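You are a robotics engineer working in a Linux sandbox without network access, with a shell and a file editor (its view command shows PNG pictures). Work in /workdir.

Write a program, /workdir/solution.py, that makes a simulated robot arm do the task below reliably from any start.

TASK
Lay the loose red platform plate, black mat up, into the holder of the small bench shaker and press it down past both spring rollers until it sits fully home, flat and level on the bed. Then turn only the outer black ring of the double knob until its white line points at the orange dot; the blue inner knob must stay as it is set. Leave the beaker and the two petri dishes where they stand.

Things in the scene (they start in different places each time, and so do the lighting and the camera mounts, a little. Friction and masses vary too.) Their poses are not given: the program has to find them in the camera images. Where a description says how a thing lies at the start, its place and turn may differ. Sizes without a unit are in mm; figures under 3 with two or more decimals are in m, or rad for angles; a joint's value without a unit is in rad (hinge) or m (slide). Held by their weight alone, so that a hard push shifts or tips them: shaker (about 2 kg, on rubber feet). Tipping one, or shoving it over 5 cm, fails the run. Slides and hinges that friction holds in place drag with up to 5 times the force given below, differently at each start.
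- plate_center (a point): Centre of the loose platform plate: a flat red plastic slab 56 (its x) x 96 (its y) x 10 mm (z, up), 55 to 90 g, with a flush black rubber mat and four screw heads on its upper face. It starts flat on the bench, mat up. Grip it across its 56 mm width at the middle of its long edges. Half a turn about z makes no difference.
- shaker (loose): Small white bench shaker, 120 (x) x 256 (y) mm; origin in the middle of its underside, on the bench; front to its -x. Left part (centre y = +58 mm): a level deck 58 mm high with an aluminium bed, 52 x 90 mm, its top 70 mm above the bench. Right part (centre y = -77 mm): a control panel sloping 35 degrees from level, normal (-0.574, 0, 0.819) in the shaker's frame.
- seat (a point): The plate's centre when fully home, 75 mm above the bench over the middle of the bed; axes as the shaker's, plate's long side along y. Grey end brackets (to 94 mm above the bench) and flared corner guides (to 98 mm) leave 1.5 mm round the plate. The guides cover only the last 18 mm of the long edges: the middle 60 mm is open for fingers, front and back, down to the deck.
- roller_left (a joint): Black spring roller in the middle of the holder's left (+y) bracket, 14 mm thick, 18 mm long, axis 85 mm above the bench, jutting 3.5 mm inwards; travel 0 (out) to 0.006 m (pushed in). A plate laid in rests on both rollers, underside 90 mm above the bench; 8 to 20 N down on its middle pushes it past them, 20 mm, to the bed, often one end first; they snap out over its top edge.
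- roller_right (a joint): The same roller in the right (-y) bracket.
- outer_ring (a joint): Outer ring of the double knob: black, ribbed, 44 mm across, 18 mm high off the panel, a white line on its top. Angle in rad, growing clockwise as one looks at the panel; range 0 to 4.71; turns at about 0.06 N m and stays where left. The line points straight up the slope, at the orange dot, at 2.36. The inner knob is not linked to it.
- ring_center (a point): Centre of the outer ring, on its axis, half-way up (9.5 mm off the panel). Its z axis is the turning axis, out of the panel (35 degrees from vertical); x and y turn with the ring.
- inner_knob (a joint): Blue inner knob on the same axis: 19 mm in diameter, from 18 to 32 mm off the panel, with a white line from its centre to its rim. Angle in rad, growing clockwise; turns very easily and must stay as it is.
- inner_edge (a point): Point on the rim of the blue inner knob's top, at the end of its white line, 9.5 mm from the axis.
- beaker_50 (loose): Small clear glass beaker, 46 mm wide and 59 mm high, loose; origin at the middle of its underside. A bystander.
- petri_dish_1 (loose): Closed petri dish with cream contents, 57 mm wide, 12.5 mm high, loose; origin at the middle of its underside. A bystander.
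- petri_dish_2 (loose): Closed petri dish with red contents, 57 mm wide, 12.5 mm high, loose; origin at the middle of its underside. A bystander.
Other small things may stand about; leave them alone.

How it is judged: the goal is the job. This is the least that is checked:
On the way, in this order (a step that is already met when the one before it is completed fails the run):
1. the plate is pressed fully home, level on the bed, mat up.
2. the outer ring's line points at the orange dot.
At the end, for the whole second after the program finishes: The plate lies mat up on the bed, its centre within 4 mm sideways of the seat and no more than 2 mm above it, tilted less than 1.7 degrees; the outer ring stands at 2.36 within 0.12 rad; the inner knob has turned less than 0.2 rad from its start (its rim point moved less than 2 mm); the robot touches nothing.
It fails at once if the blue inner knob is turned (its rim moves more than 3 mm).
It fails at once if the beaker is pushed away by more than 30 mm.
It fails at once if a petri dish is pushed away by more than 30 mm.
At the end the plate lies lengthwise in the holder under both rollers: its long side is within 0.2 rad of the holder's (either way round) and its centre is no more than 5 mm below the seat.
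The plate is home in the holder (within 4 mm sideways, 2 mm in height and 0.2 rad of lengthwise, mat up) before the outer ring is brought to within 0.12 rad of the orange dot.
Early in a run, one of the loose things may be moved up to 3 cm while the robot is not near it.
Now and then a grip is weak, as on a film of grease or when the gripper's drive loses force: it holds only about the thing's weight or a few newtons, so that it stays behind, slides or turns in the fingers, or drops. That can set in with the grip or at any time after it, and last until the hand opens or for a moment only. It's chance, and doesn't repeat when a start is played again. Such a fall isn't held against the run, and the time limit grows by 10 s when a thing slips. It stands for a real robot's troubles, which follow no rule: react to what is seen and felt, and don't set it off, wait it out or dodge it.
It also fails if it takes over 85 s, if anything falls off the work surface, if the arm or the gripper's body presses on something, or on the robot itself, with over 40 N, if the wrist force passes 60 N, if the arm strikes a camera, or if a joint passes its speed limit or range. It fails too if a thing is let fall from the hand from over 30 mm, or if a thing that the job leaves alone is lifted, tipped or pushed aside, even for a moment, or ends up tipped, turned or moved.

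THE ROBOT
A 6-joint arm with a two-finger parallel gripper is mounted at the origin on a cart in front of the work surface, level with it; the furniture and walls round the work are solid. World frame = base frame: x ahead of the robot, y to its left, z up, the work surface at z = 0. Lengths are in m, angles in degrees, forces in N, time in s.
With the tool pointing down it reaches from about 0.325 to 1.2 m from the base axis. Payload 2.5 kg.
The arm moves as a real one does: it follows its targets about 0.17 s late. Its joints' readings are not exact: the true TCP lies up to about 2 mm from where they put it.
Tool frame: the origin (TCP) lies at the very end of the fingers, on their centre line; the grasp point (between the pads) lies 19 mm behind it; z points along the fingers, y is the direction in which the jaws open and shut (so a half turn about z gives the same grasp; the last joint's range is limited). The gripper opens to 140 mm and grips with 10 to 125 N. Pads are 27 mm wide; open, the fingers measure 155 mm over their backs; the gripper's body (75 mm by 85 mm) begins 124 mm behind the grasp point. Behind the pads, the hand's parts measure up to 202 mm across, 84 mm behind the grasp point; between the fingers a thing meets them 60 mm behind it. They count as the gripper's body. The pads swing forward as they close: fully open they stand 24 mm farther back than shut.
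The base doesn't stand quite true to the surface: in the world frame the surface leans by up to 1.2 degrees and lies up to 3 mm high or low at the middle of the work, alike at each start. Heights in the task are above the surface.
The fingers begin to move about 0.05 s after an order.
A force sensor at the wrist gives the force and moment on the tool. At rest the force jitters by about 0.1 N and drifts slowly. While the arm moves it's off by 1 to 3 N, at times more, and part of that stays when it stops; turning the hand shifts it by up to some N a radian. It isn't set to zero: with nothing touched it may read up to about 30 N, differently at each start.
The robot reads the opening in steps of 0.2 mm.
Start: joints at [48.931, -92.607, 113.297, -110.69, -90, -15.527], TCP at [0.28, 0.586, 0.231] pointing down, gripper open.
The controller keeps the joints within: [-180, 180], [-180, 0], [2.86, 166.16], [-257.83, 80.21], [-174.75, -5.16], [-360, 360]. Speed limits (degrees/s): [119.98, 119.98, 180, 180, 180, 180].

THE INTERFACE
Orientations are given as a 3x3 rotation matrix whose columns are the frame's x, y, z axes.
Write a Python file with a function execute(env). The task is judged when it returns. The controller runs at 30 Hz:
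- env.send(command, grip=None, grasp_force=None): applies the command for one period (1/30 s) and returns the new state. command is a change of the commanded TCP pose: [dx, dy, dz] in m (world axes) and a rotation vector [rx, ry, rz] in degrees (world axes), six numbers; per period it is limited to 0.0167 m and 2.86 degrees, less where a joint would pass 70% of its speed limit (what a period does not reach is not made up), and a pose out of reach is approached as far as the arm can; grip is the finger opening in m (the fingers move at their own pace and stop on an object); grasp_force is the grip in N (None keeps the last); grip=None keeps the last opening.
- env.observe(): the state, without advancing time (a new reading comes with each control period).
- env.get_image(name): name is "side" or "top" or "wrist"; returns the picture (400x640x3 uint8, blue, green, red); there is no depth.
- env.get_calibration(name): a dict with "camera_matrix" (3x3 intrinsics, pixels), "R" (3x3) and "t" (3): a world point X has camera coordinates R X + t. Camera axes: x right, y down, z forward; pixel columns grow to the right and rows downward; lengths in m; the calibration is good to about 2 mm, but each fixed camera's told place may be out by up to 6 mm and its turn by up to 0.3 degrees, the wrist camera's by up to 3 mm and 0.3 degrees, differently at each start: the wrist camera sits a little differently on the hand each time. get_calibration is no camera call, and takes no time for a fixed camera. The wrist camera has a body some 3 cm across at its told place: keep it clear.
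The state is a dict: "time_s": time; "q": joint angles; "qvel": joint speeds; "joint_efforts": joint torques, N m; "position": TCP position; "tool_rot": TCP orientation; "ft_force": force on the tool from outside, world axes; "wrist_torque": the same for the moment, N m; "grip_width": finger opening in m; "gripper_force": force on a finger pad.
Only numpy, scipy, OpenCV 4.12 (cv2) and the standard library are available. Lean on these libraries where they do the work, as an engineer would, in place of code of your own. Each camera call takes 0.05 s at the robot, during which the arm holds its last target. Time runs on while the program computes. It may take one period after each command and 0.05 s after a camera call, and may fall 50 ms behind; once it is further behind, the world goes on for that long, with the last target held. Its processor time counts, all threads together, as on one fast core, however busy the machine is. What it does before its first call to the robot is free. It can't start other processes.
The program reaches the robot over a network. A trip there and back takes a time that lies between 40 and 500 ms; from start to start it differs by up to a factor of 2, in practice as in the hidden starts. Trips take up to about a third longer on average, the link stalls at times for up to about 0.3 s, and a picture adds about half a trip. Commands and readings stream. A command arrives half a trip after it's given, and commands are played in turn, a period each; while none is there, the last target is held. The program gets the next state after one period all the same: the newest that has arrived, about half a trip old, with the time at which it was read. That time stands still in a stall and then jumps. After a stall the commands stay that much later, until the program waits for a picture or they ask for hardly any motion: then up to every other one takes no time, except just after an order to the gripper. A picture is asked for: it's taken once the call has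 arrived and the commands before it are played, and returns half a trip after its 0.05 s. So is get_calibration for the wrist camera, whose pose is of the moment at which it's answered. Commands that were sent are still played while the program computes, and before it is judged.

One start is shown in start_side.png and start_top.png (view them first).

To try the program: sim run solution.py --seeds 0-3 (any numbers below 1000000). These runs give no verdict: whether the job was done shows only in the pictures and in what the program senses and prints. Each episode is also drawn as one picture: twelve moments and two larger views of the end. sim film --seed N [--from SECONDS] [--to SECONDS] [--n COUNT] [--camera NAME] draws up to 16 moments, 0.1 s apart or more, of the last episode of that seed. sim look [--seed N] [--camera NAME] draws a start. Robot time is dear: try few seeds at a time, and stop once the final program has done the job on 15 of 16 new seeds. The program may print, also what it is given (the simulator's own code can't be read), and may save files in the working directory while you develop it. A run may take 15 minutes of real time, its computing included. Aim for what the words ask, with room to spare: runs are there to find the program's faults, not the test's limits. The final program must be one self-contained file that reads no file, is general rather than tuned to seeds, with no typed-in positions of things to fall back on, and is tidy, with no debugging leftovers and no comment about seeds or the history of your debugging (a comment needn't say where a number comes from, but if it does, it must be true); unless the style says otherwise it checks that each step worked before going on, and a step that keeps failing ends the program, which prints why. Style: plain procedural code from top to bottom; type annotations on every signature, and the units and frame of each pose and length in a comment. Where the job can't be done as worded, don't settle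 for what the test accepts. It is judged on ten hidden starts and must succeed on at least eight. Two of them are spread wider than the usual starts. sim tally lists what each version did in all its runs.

View /workdir/start_side.png

View /workdir/start_top.png

```bash
cd /workdir; ls -la; sim --help; sim run --help; sim film --help; sim look --help; nproc; python3 -c "import cv2,scipy,numpy;print(cv2.__version__,scipy.__version__,numpy.__version__)"
```

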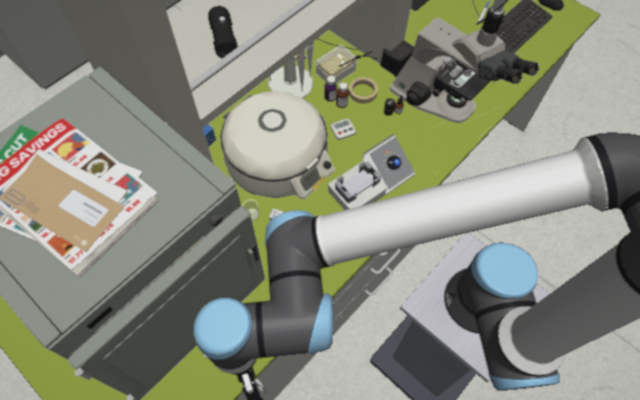

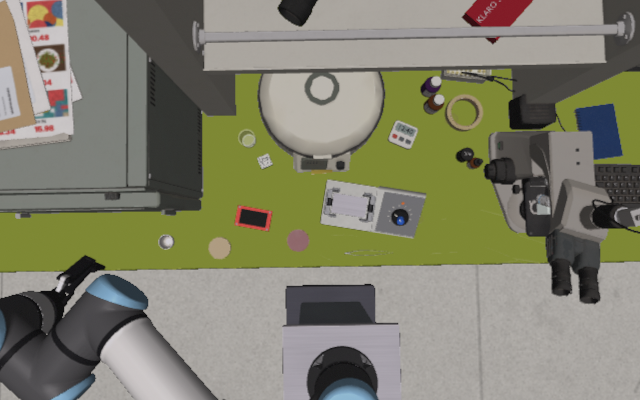

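```text
total 608
drwxr-xr-x  3 agent agent   4096 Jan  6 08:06 .
drwxr-xr-x 23 root  root    4096 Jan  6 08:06 ..
drwxr-xr-x  2 agent agent   4096 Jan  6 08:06 pics
-rw-r--r--  1 agent agent 323576 Jan  1  1970 start_side.png
-rw-r--r--  1 agent agent 282844 Jan  1  1970 start_top.png
usage: sim [-h] {run,look,film,tally} ...

positional arguments:
  {run,look,film,tally}

options:
  -h, --help            show this help message and exit
usage: sim run [-h] [--seeds SEEDS] [--film] program

positional arguments:
  program

options:
  -h, --help     show this help message and exit
  --seeds SEEDS
  --film
usage: sim film [-h] [--seed SEED] [--from START] [--to STOP] [--n N]
                [--camera CAMERA]

options:
  -h, --help       show this help message and exit
  --seed SEED
  --from START
  --to STOP
  --n N
  --camera CAMERA
usage: sim look [-h] [--seed SEED] [--camera CAMERA]

options:
  -h, --help       show this help message and exit
  --seed SEED
  --camera CAMERA
4
4.12.0 1.16.1 2.3.5
```

```bash
cd /workdir; for s in 0 1 2 3 4 5; do sim look --seed $s --camera top; done; sim look --seed 0 --camera wrist; sim look --seed 0; ls pics; sim tally
```

```text
picture: /workdir/pics/look_1.png
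picture: /workdir/pics/look_2.png
picture: /workdir/pics/look_3.png
picture: /workdir/pics/look_4.png
picture: /workdir/pics/look_5.png
picture: /workdir/pics/look_6.png
picture: /workdir/pics/look_7.png
picture: /workdir/pics/look_8.png
look_1.png
look_2.png
look_3.png
look_4.png
look_5.png
look_6.png
look_7.png
look_8.png
no runs yet
```

```bash
cd /workdir; python3 -c "
import cv2,numpy as np
im=[cv2.imread(f'pics/look_{i}.png') for i in range(1,9)]
print([i.shape for i in im])
cv2.imwrite('m.png',np.vstack([np.hstack(im[i:i+2]) for i in (0,2,4)]))"
```

View /workdir/m.png

View /workdir/pics/look_7.png

View /workdir/pics/look_8.png

```text
[(400, 640, 3), (400, 640, 3), (400, 640, 3), (400, 640, 3), (400, 640, 3), (400, 640, 3), (400, 640, 3), (400, 640, 3)]
```

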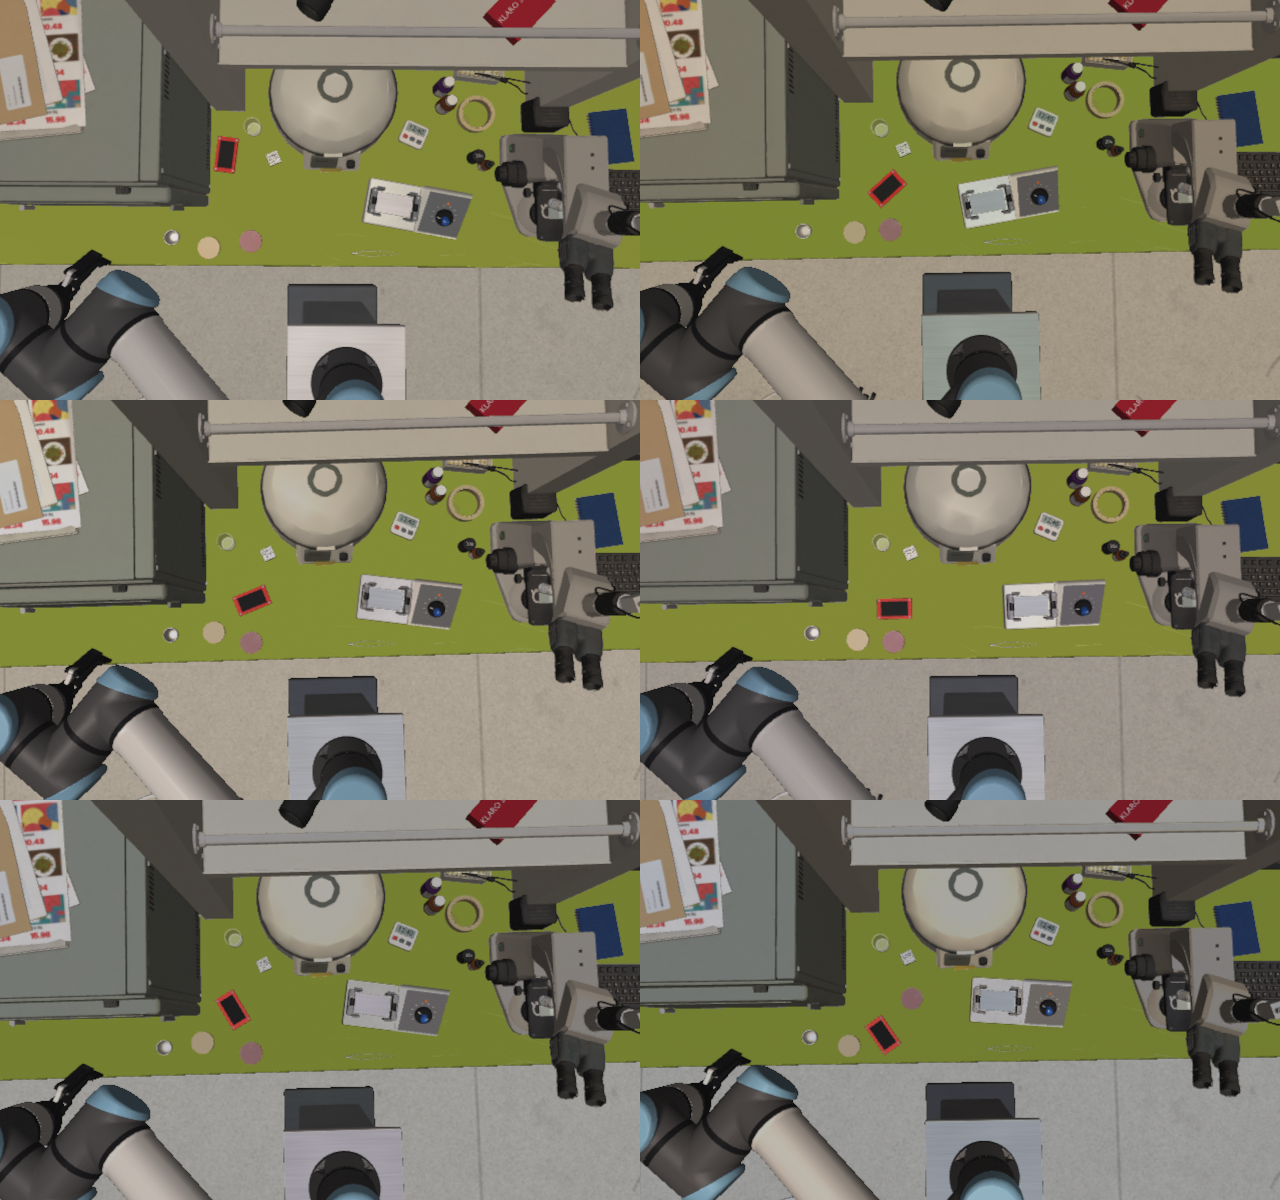

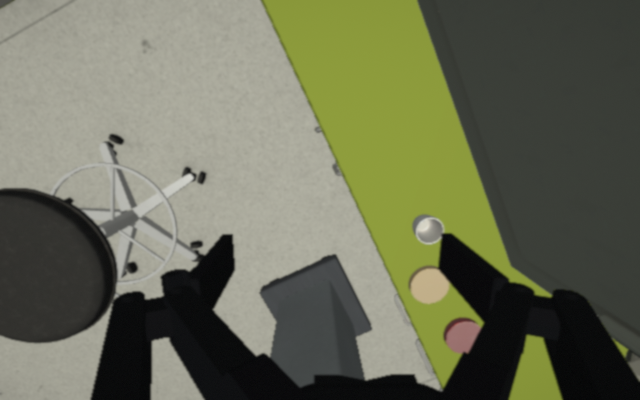

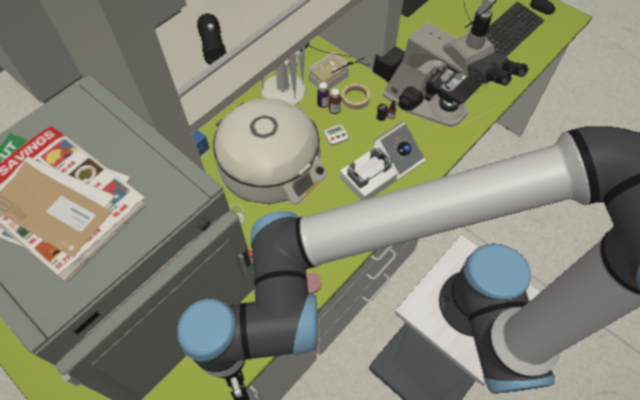

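```bash
cd /workdir; mkdir -p d; cat > probe0.py <<'E'
import numpy as np, cv2, pickle
np.set_printoptions(precision=4,suppress=True)
def execute(env):
    s=env.observe(); print(s)
    out={'s':s}
    for n in ('top','side','wrist'):
        im=env.get_image(n); c=env.get_calibration(n)
        out[n]=(im,c)
        R=np.array(c['R']);t=np.array(c['t'])
        print(n,c,'pos',-R.T@t, env.observe()['time_s'])
    Rt=np.array(s['tool_rot']);p=np.array(s['position'])
    print('cam in tool',Rt.T@(-R.T@t-p),'\n',Rt.T@R.T)
    pickle.dump(out,open('/workdir/d/p0.pkl','wb'))
E
sim run probe0.py --seeds 0; ls d
```

```text
seed 0: ran (2.33 s)
  peaks (forces smoothed over 0.04 s; joint_speed as a share of its limit): {'wrist_N': 0.03, 'joint_speed': 0.0}
  printed:
    {'time_s': 0.0, 'q': array([  48.9294,  -92.6078,  113.2989, -110.6893,  -90.0003,  -15.5303]), 'qvel': array([ 0.037 , -0.0209, -0.1133, -0.0062, -0.071 ,  0.003 ]), 'joint_efforts': array([ -0.4964, -39.9621, -44.737 ,  -4.2865,  -0.0402,   0.0084]), 'position': array([0.2803, 0.5865, 0.2312]), 'tool_rot': array([[ 0.4311,  0.9023, -0.    ],
           [ 0.9023, -0.4311, -0.    ],
           [-0.    , -0.    , -1.    ]]), 'ft_force': array([  3.8982,   7.5762, -12.6955]), 'wrist_torque': array([ 0.1785, -0.2241, -0.0781]), 'gripper_force': 0.0, 'grip_width': 0.13991900000000002}
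    top {'camera_matrix': array([[511.9369,   0.    , 303.8586],
           [  0.    , 511.9369, 188.2208],
           [  0.    ,   0.    ,   1.    ]]), 'R': array([[ 0.0027, -1.    , -0.0046],
           [-0.999 , -0.0025, -0.0441],
           [ 0.0441,  0.0047, -0.999 ]]), 't': array([0.1151, 0.5224, 1.3763])} pos [0.4609 0.1099 1.3985] 0.2
    side {'camera_matrix': array([[532.7243,   0.    , 319.3023],
           [  0.    , 532.7243, 202.52  ],
           [  0.    ,   0.    ,   1.    ]]), 'R': array([[-0.7407, -0.6719, -0.0046],
           [-0.5863,  0.6496, -0.484 ],
           [ 0.3281, -0.3558, -0.8751]]), 't': array([0.4273, 0.2749, 1.4907])} pos [-0.0115  0.6388  1.4395] 0.525
    wrist {'camera_matrix': array([[312.8043,   0.    , 315.7189],
           [  0.    , 312.8043, 203.5059],
           [  0.    ,   0.    ,   1.    ]]), 'R': array([[ 0.9021, -0.4315, -0.0012],
           [-0.4179, -0.8743,  0.247 ],
           [-0.1076, -0.2223, -0.969 ]]), 't': array([0.0132, 0.5971, 0.6216])} pos [0.3045 0.6659 0.4549] 0.95
    cam in tool [ 0.0822 -0.0124 -0.2237] 
     [[-0.0004 -0.969  -0.2469]
     [ 1.     -0.0001 -0.0012]
     [ 0.0012 -0.2469  0.969 ]]
1 run
p0.pkl
```

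```bash
cd /workdir; mkdir -p tops; for s in $(seq 0 47); do f=$(sim look --seed $s --camera top | awk '{print $2}'); cp $f tops/$s.png; done; python3 -c "
import cv2,numpy as np
im=[cv2.imread(f'tops/{i}.png')[90:280,140:520].copy() for i in range(48)]
for i,m in enumerate(im): cv2.putText(m,str(i),(5,20),0,0.6,(0,255,255),2)
for k in range(2): cv2.imwrite(f'm{k}.png',np.vstack([np.hstack(im[i:i+4]) for i in range(24*k,24*k+24,4)]))
cv2.imwrite('z.png',cv2.resize(cv2.imread('tops/0.png')[60:280,100:420],None,fx=4,fy=4,interpolation=cv2.INTER_CUBIC))"
```

View /workdir/m0.png

View /workdir/m1.png

View /workdir/z.png

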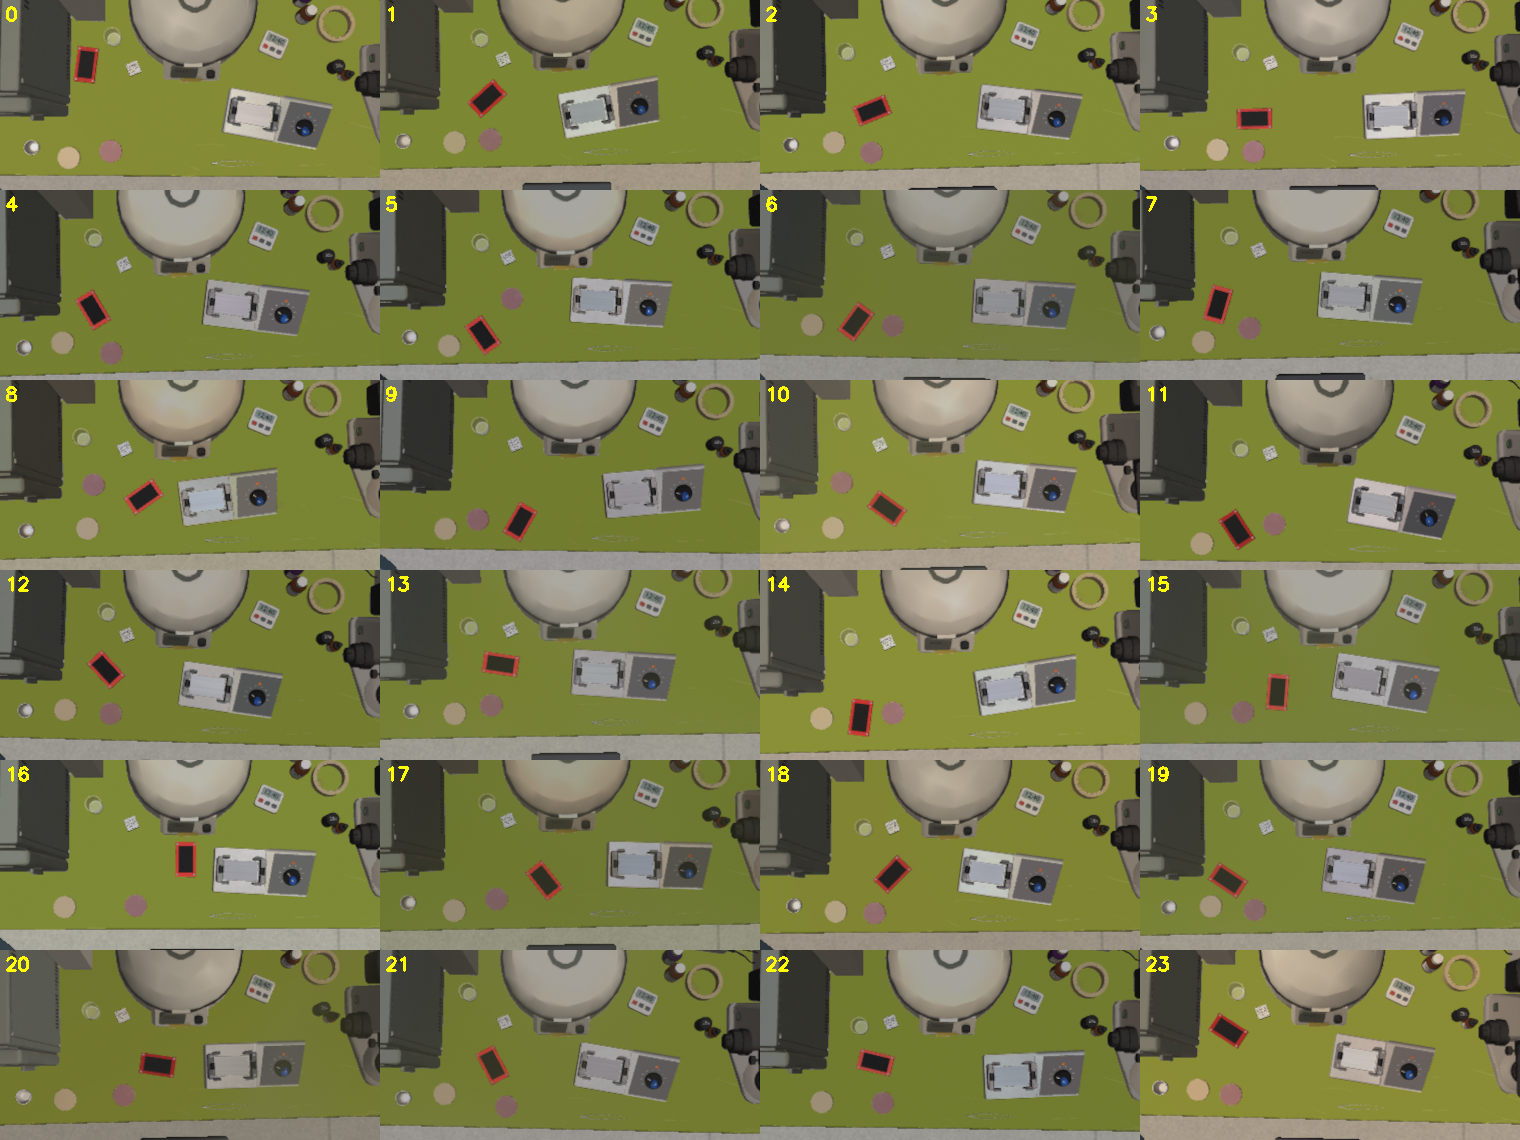

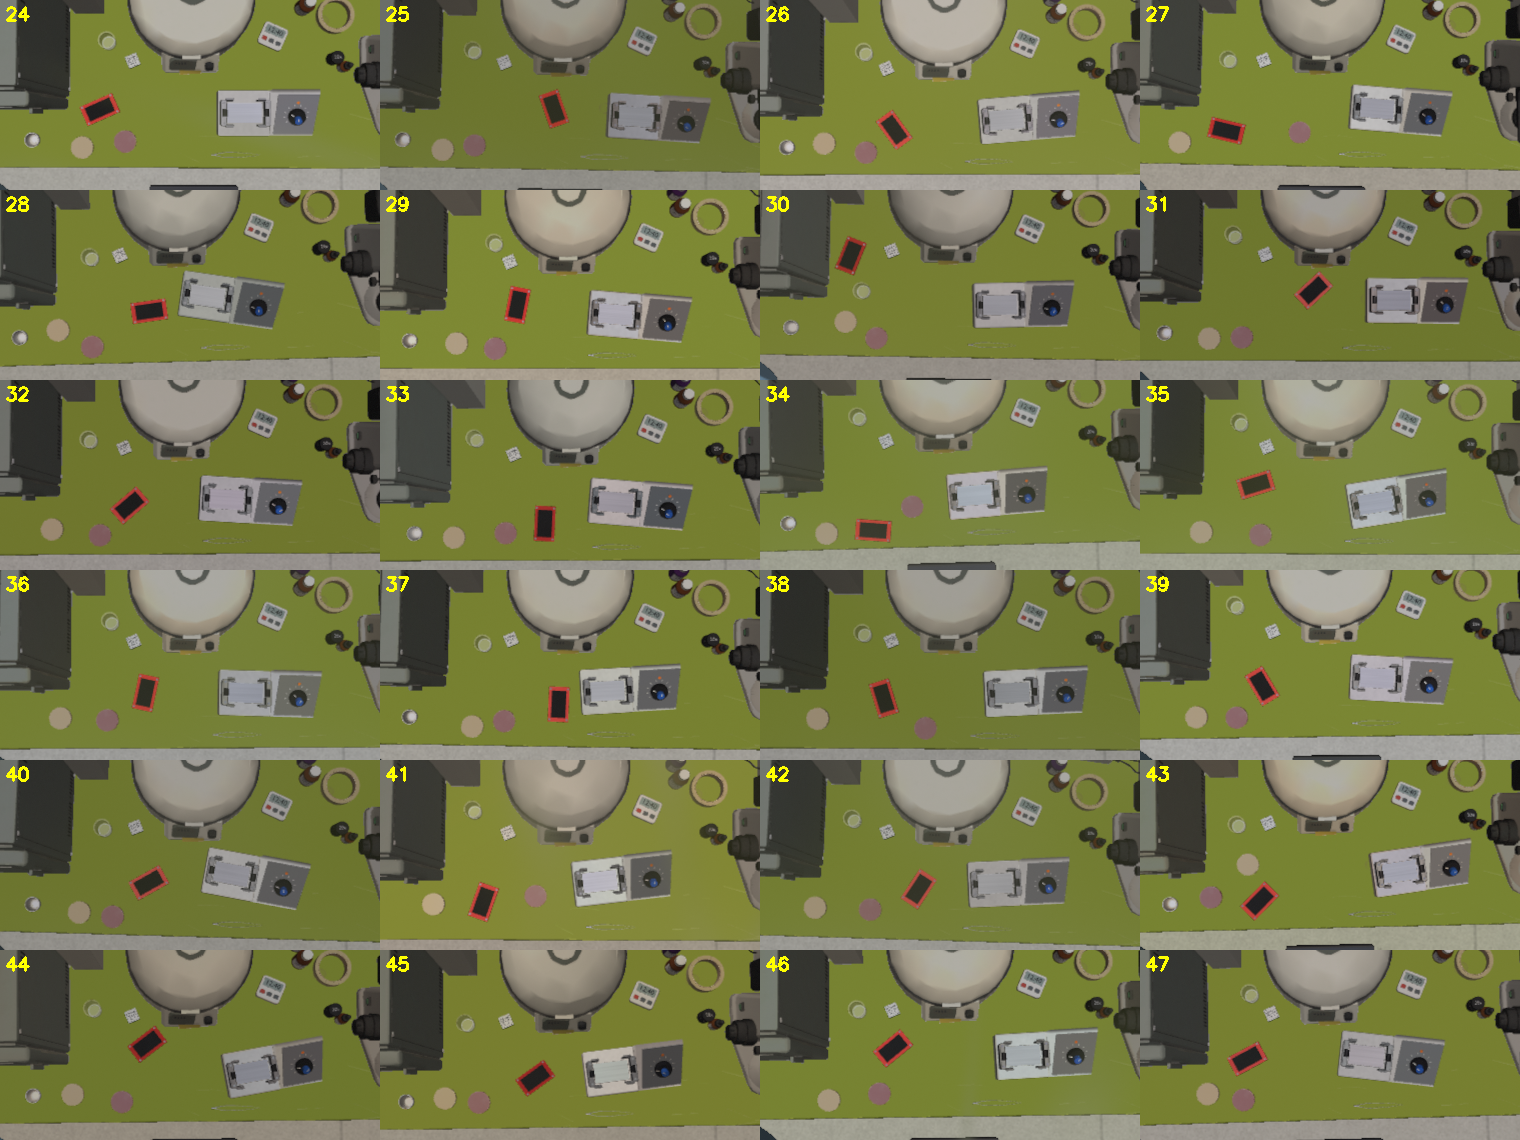

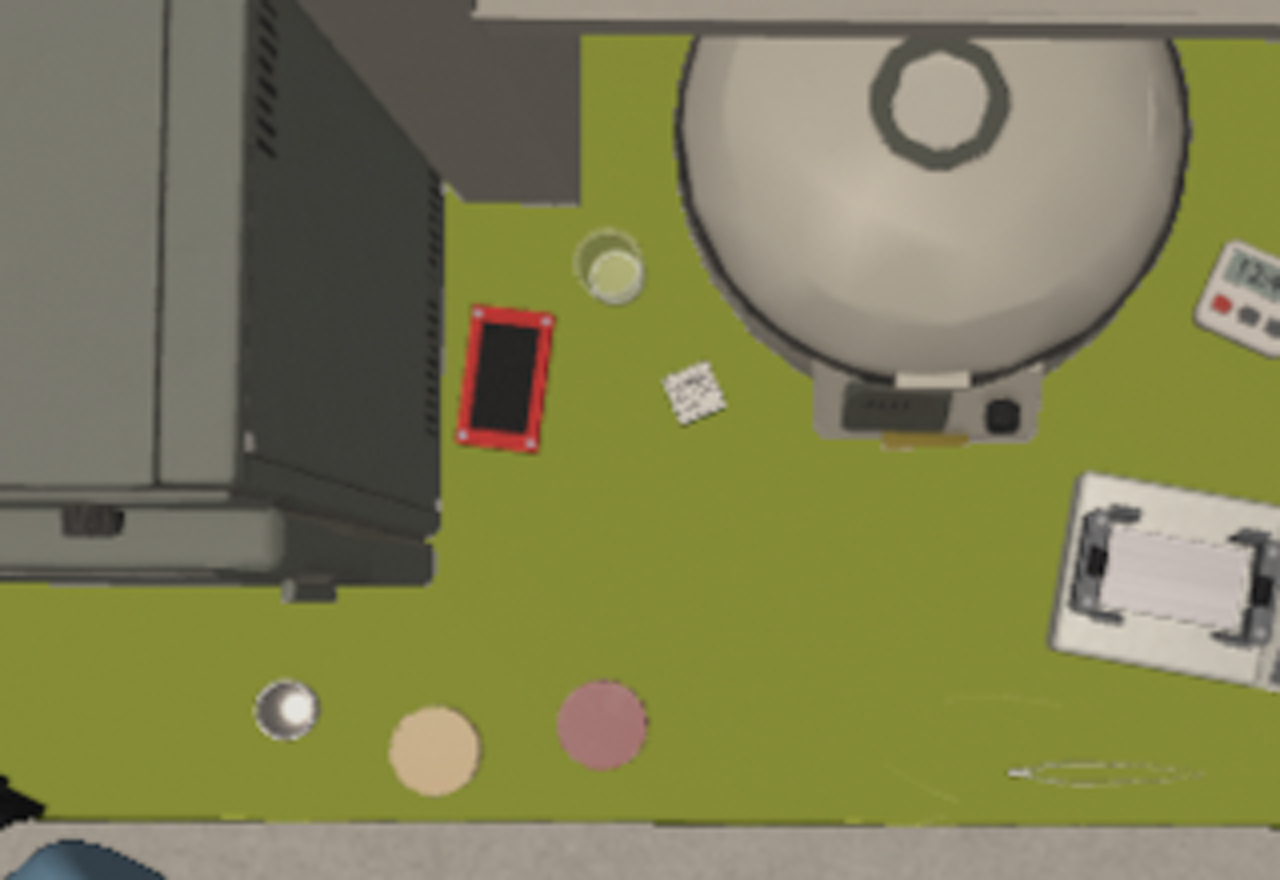

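```bash
cd /workdir; cat > kin.py <<'E'
import numpy as np
from scipy.spatial.transform import Rotation as Ro
from scipy.optimize import least_squares
np.set_printoptions(precision=4,suppress=True)
D=[0.1807,0,0,0.17415,0.11985,0.11655];A=[0,-0.6127,-0.57155,0,0,0];AL=[90,0,0,90,-90,0]
def fk(q,tool=0.0,all=False):
    T=np.diag([-1.,-1,1,1]);L=[]
    for i in range(6):
        c,s=np.cos(np.radians(q[i])),np.sin(np.radians(q[i]));ca,sa=np.cos(np.radians(AL[i])),np.sin(np.radians(AL[i]))
        T=T@np.array([[c,-s*ca,s*sa,A[i]*c],[s,c*ca,-c*sa,A[i]*s],[0,sa,ca,D[i]],[0,0,0,1]]);L.append(T)
    T=T.copy();T[:3,3]+=T[:3,2]*tool
    return L if all else T
if __name__=='__main__':
    q=[48.931, -92.607, 113.297, -110.69, -90, -15.527]
    print(fk(q)); print([l[:3,3] for l in fk(q,all=True)])
E
python3 kin.py
cat > lib.py <<'E'
import numpy as np, cv2, pickle
from scipy.spatial.transform import Rotation as Ro
np.set_printoptions(precision=4,suppress=True,linewidth=160)
class B:
    def __init__(s,env):
        s.env=env; s.s=env.observe(); s.p=np.array(s.s['position']); s.R=np.array(s.s['tool_rot']); s.shots=[]; s.log=[]
    def step(s,p,R,**k):
        s.s=s.env.send(np.r_[p-s.p,Ro.from_matrix(R@s.R.T).as_rotvec(degrees=True)],**k); s.p=p;s.R=R
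        s.log.append((p,R,s.s))
    def move(s,p,R=None,v=0.25,w=50,**k):
        R=s.R if R is None else R; p=np.array(p,float); p0,R0=s.p,s.R
        rv=Ro.from_matrix(R@R0.T).as_rotvec()
        n=int(max(np.linalg.norm(p-p0)/v*1.5,np.degrees(np.linalg.norm(rv))/w*1.5,0.3)*30)
        for i in range(1,n+1):
            u=i/n;u=u*u*(3-2*u)
            s.step(p0+(p-p0)*u,Ro.from_rotvec(rv*u).as_matrix()@R0,**k)
    def wait(s,t,**k):
        for i in range(int(t*30)): s.step(s.p,s.R,**k)
    def shot(s,tag,cams=('wrist',)):
        s.wait(0.6)
        for c in cams:
            im=s.env.get_image(c);cal=s.env.get_calibration(c);st=s.env.observe()
            s.shots.append((tag,c,im,cal,st))
        print(tag,round(st['time_s'],2),st['position']-s.p,st['q'],st['ft_force'],st['grip_width'])
def down(yaw):
    c,s=np.cos(np.radians(yaw)),np.sin(np.radians(yaw))
    return np.array([[c,s,0],[s,-c,0],[0,0,-1.]])
def bp(cal,uv,z):
    R=np.array(cal['R']);t=np.array(cal['t']);o=-R.T@t
    d=R.T@np.linalg.solve(cal['camera_matrix'],[uv[0],uv[1],1]);return o+d*(z-o[2])/d[2]
E
cat > probe1.py <<'E'
import sys; sys.path.insert(0,'/workdir')
exec(open('/workdir/lib.py').read())
def execute(env):
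    b=B(env); b.shot('start',('top','side','wrist'))
    cal=b.shots[0][3]
    pl=bp(cal,(247,188),0.01); se=bp(cal,(347,202),0.07); kn=bp(cal,(400,196),0.08); print(pl,se,kn)
    b.move([0.32,0.2,0.23],down(90))
    b.move([pl[0],pl[1],0.12],down(130)); b.shot('plate',('wrist','top','side'))
    b.move([pl[0],pl[1],0.05],down(130),grip=0.075); b.shot('plate2',('wrist','side'))
    b.move([pl[0],pl[1],0.17],down(130),grip=0.14)
    b.move([se[0],se[1],0.17],down(100)); b.shot('seat',('wrist','top','side'))
    b.move([se[0],se[1],0.115],down(100)); b.shot('seat2')
    b.move([se[0],se[1]-0.06,0.125],down(100)); b.shot('seat3')
    b.move([se[0],se[1],0.125],down(10)); b.shot('seat4')
    b.move([se[0],se[1],0.125],down(-80)); b.shot('seat5')
    b.move([kn[0],kn[1],0.15],down(10)); b.shot('knob')
    Rs=Ro.from_euler('z',10,degrees=True).as_matrix(); n=Rs@[-0.574,0,0.819]
    Rk=Rs@Ro.from_euler('y',-35,degrees=True).as_matrix()
    b.move(kn+n*0.05,Rk@down(0)); b.shot('knob2',('wrist','top','side'))
    b.move(kn+n*0.05,Rk@down(90),grip=0.06); b.shot('knob3',('wrist','side'))
    b.wait(0.6,grip=0.0); b.shot('closed',('wrist','side'))
    pickle.dump((b.shots,b.log),open('/workdir/d/p1.pkl','wb'))
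E
```

```text
[[ 0.9023 -0.4312 -0.      0.2804]
 [-0.4312 -0.9023  0.      0.5869]
 [-0.     -0.     -1.      0.4743]
 [ 0.      0.      0.      1.    ]]
[array([0.    , 0.    , 0.1807]), array([-0.0183, -0.021 ,  0.7928]), array([0.333 , 0.3821, 0.5908]), array([0.2017, 0.4965, 0.5908]), array([0.2804, 0.5869, 0.5908]), array([0.2804, 0.5869, 0.4743])]
```

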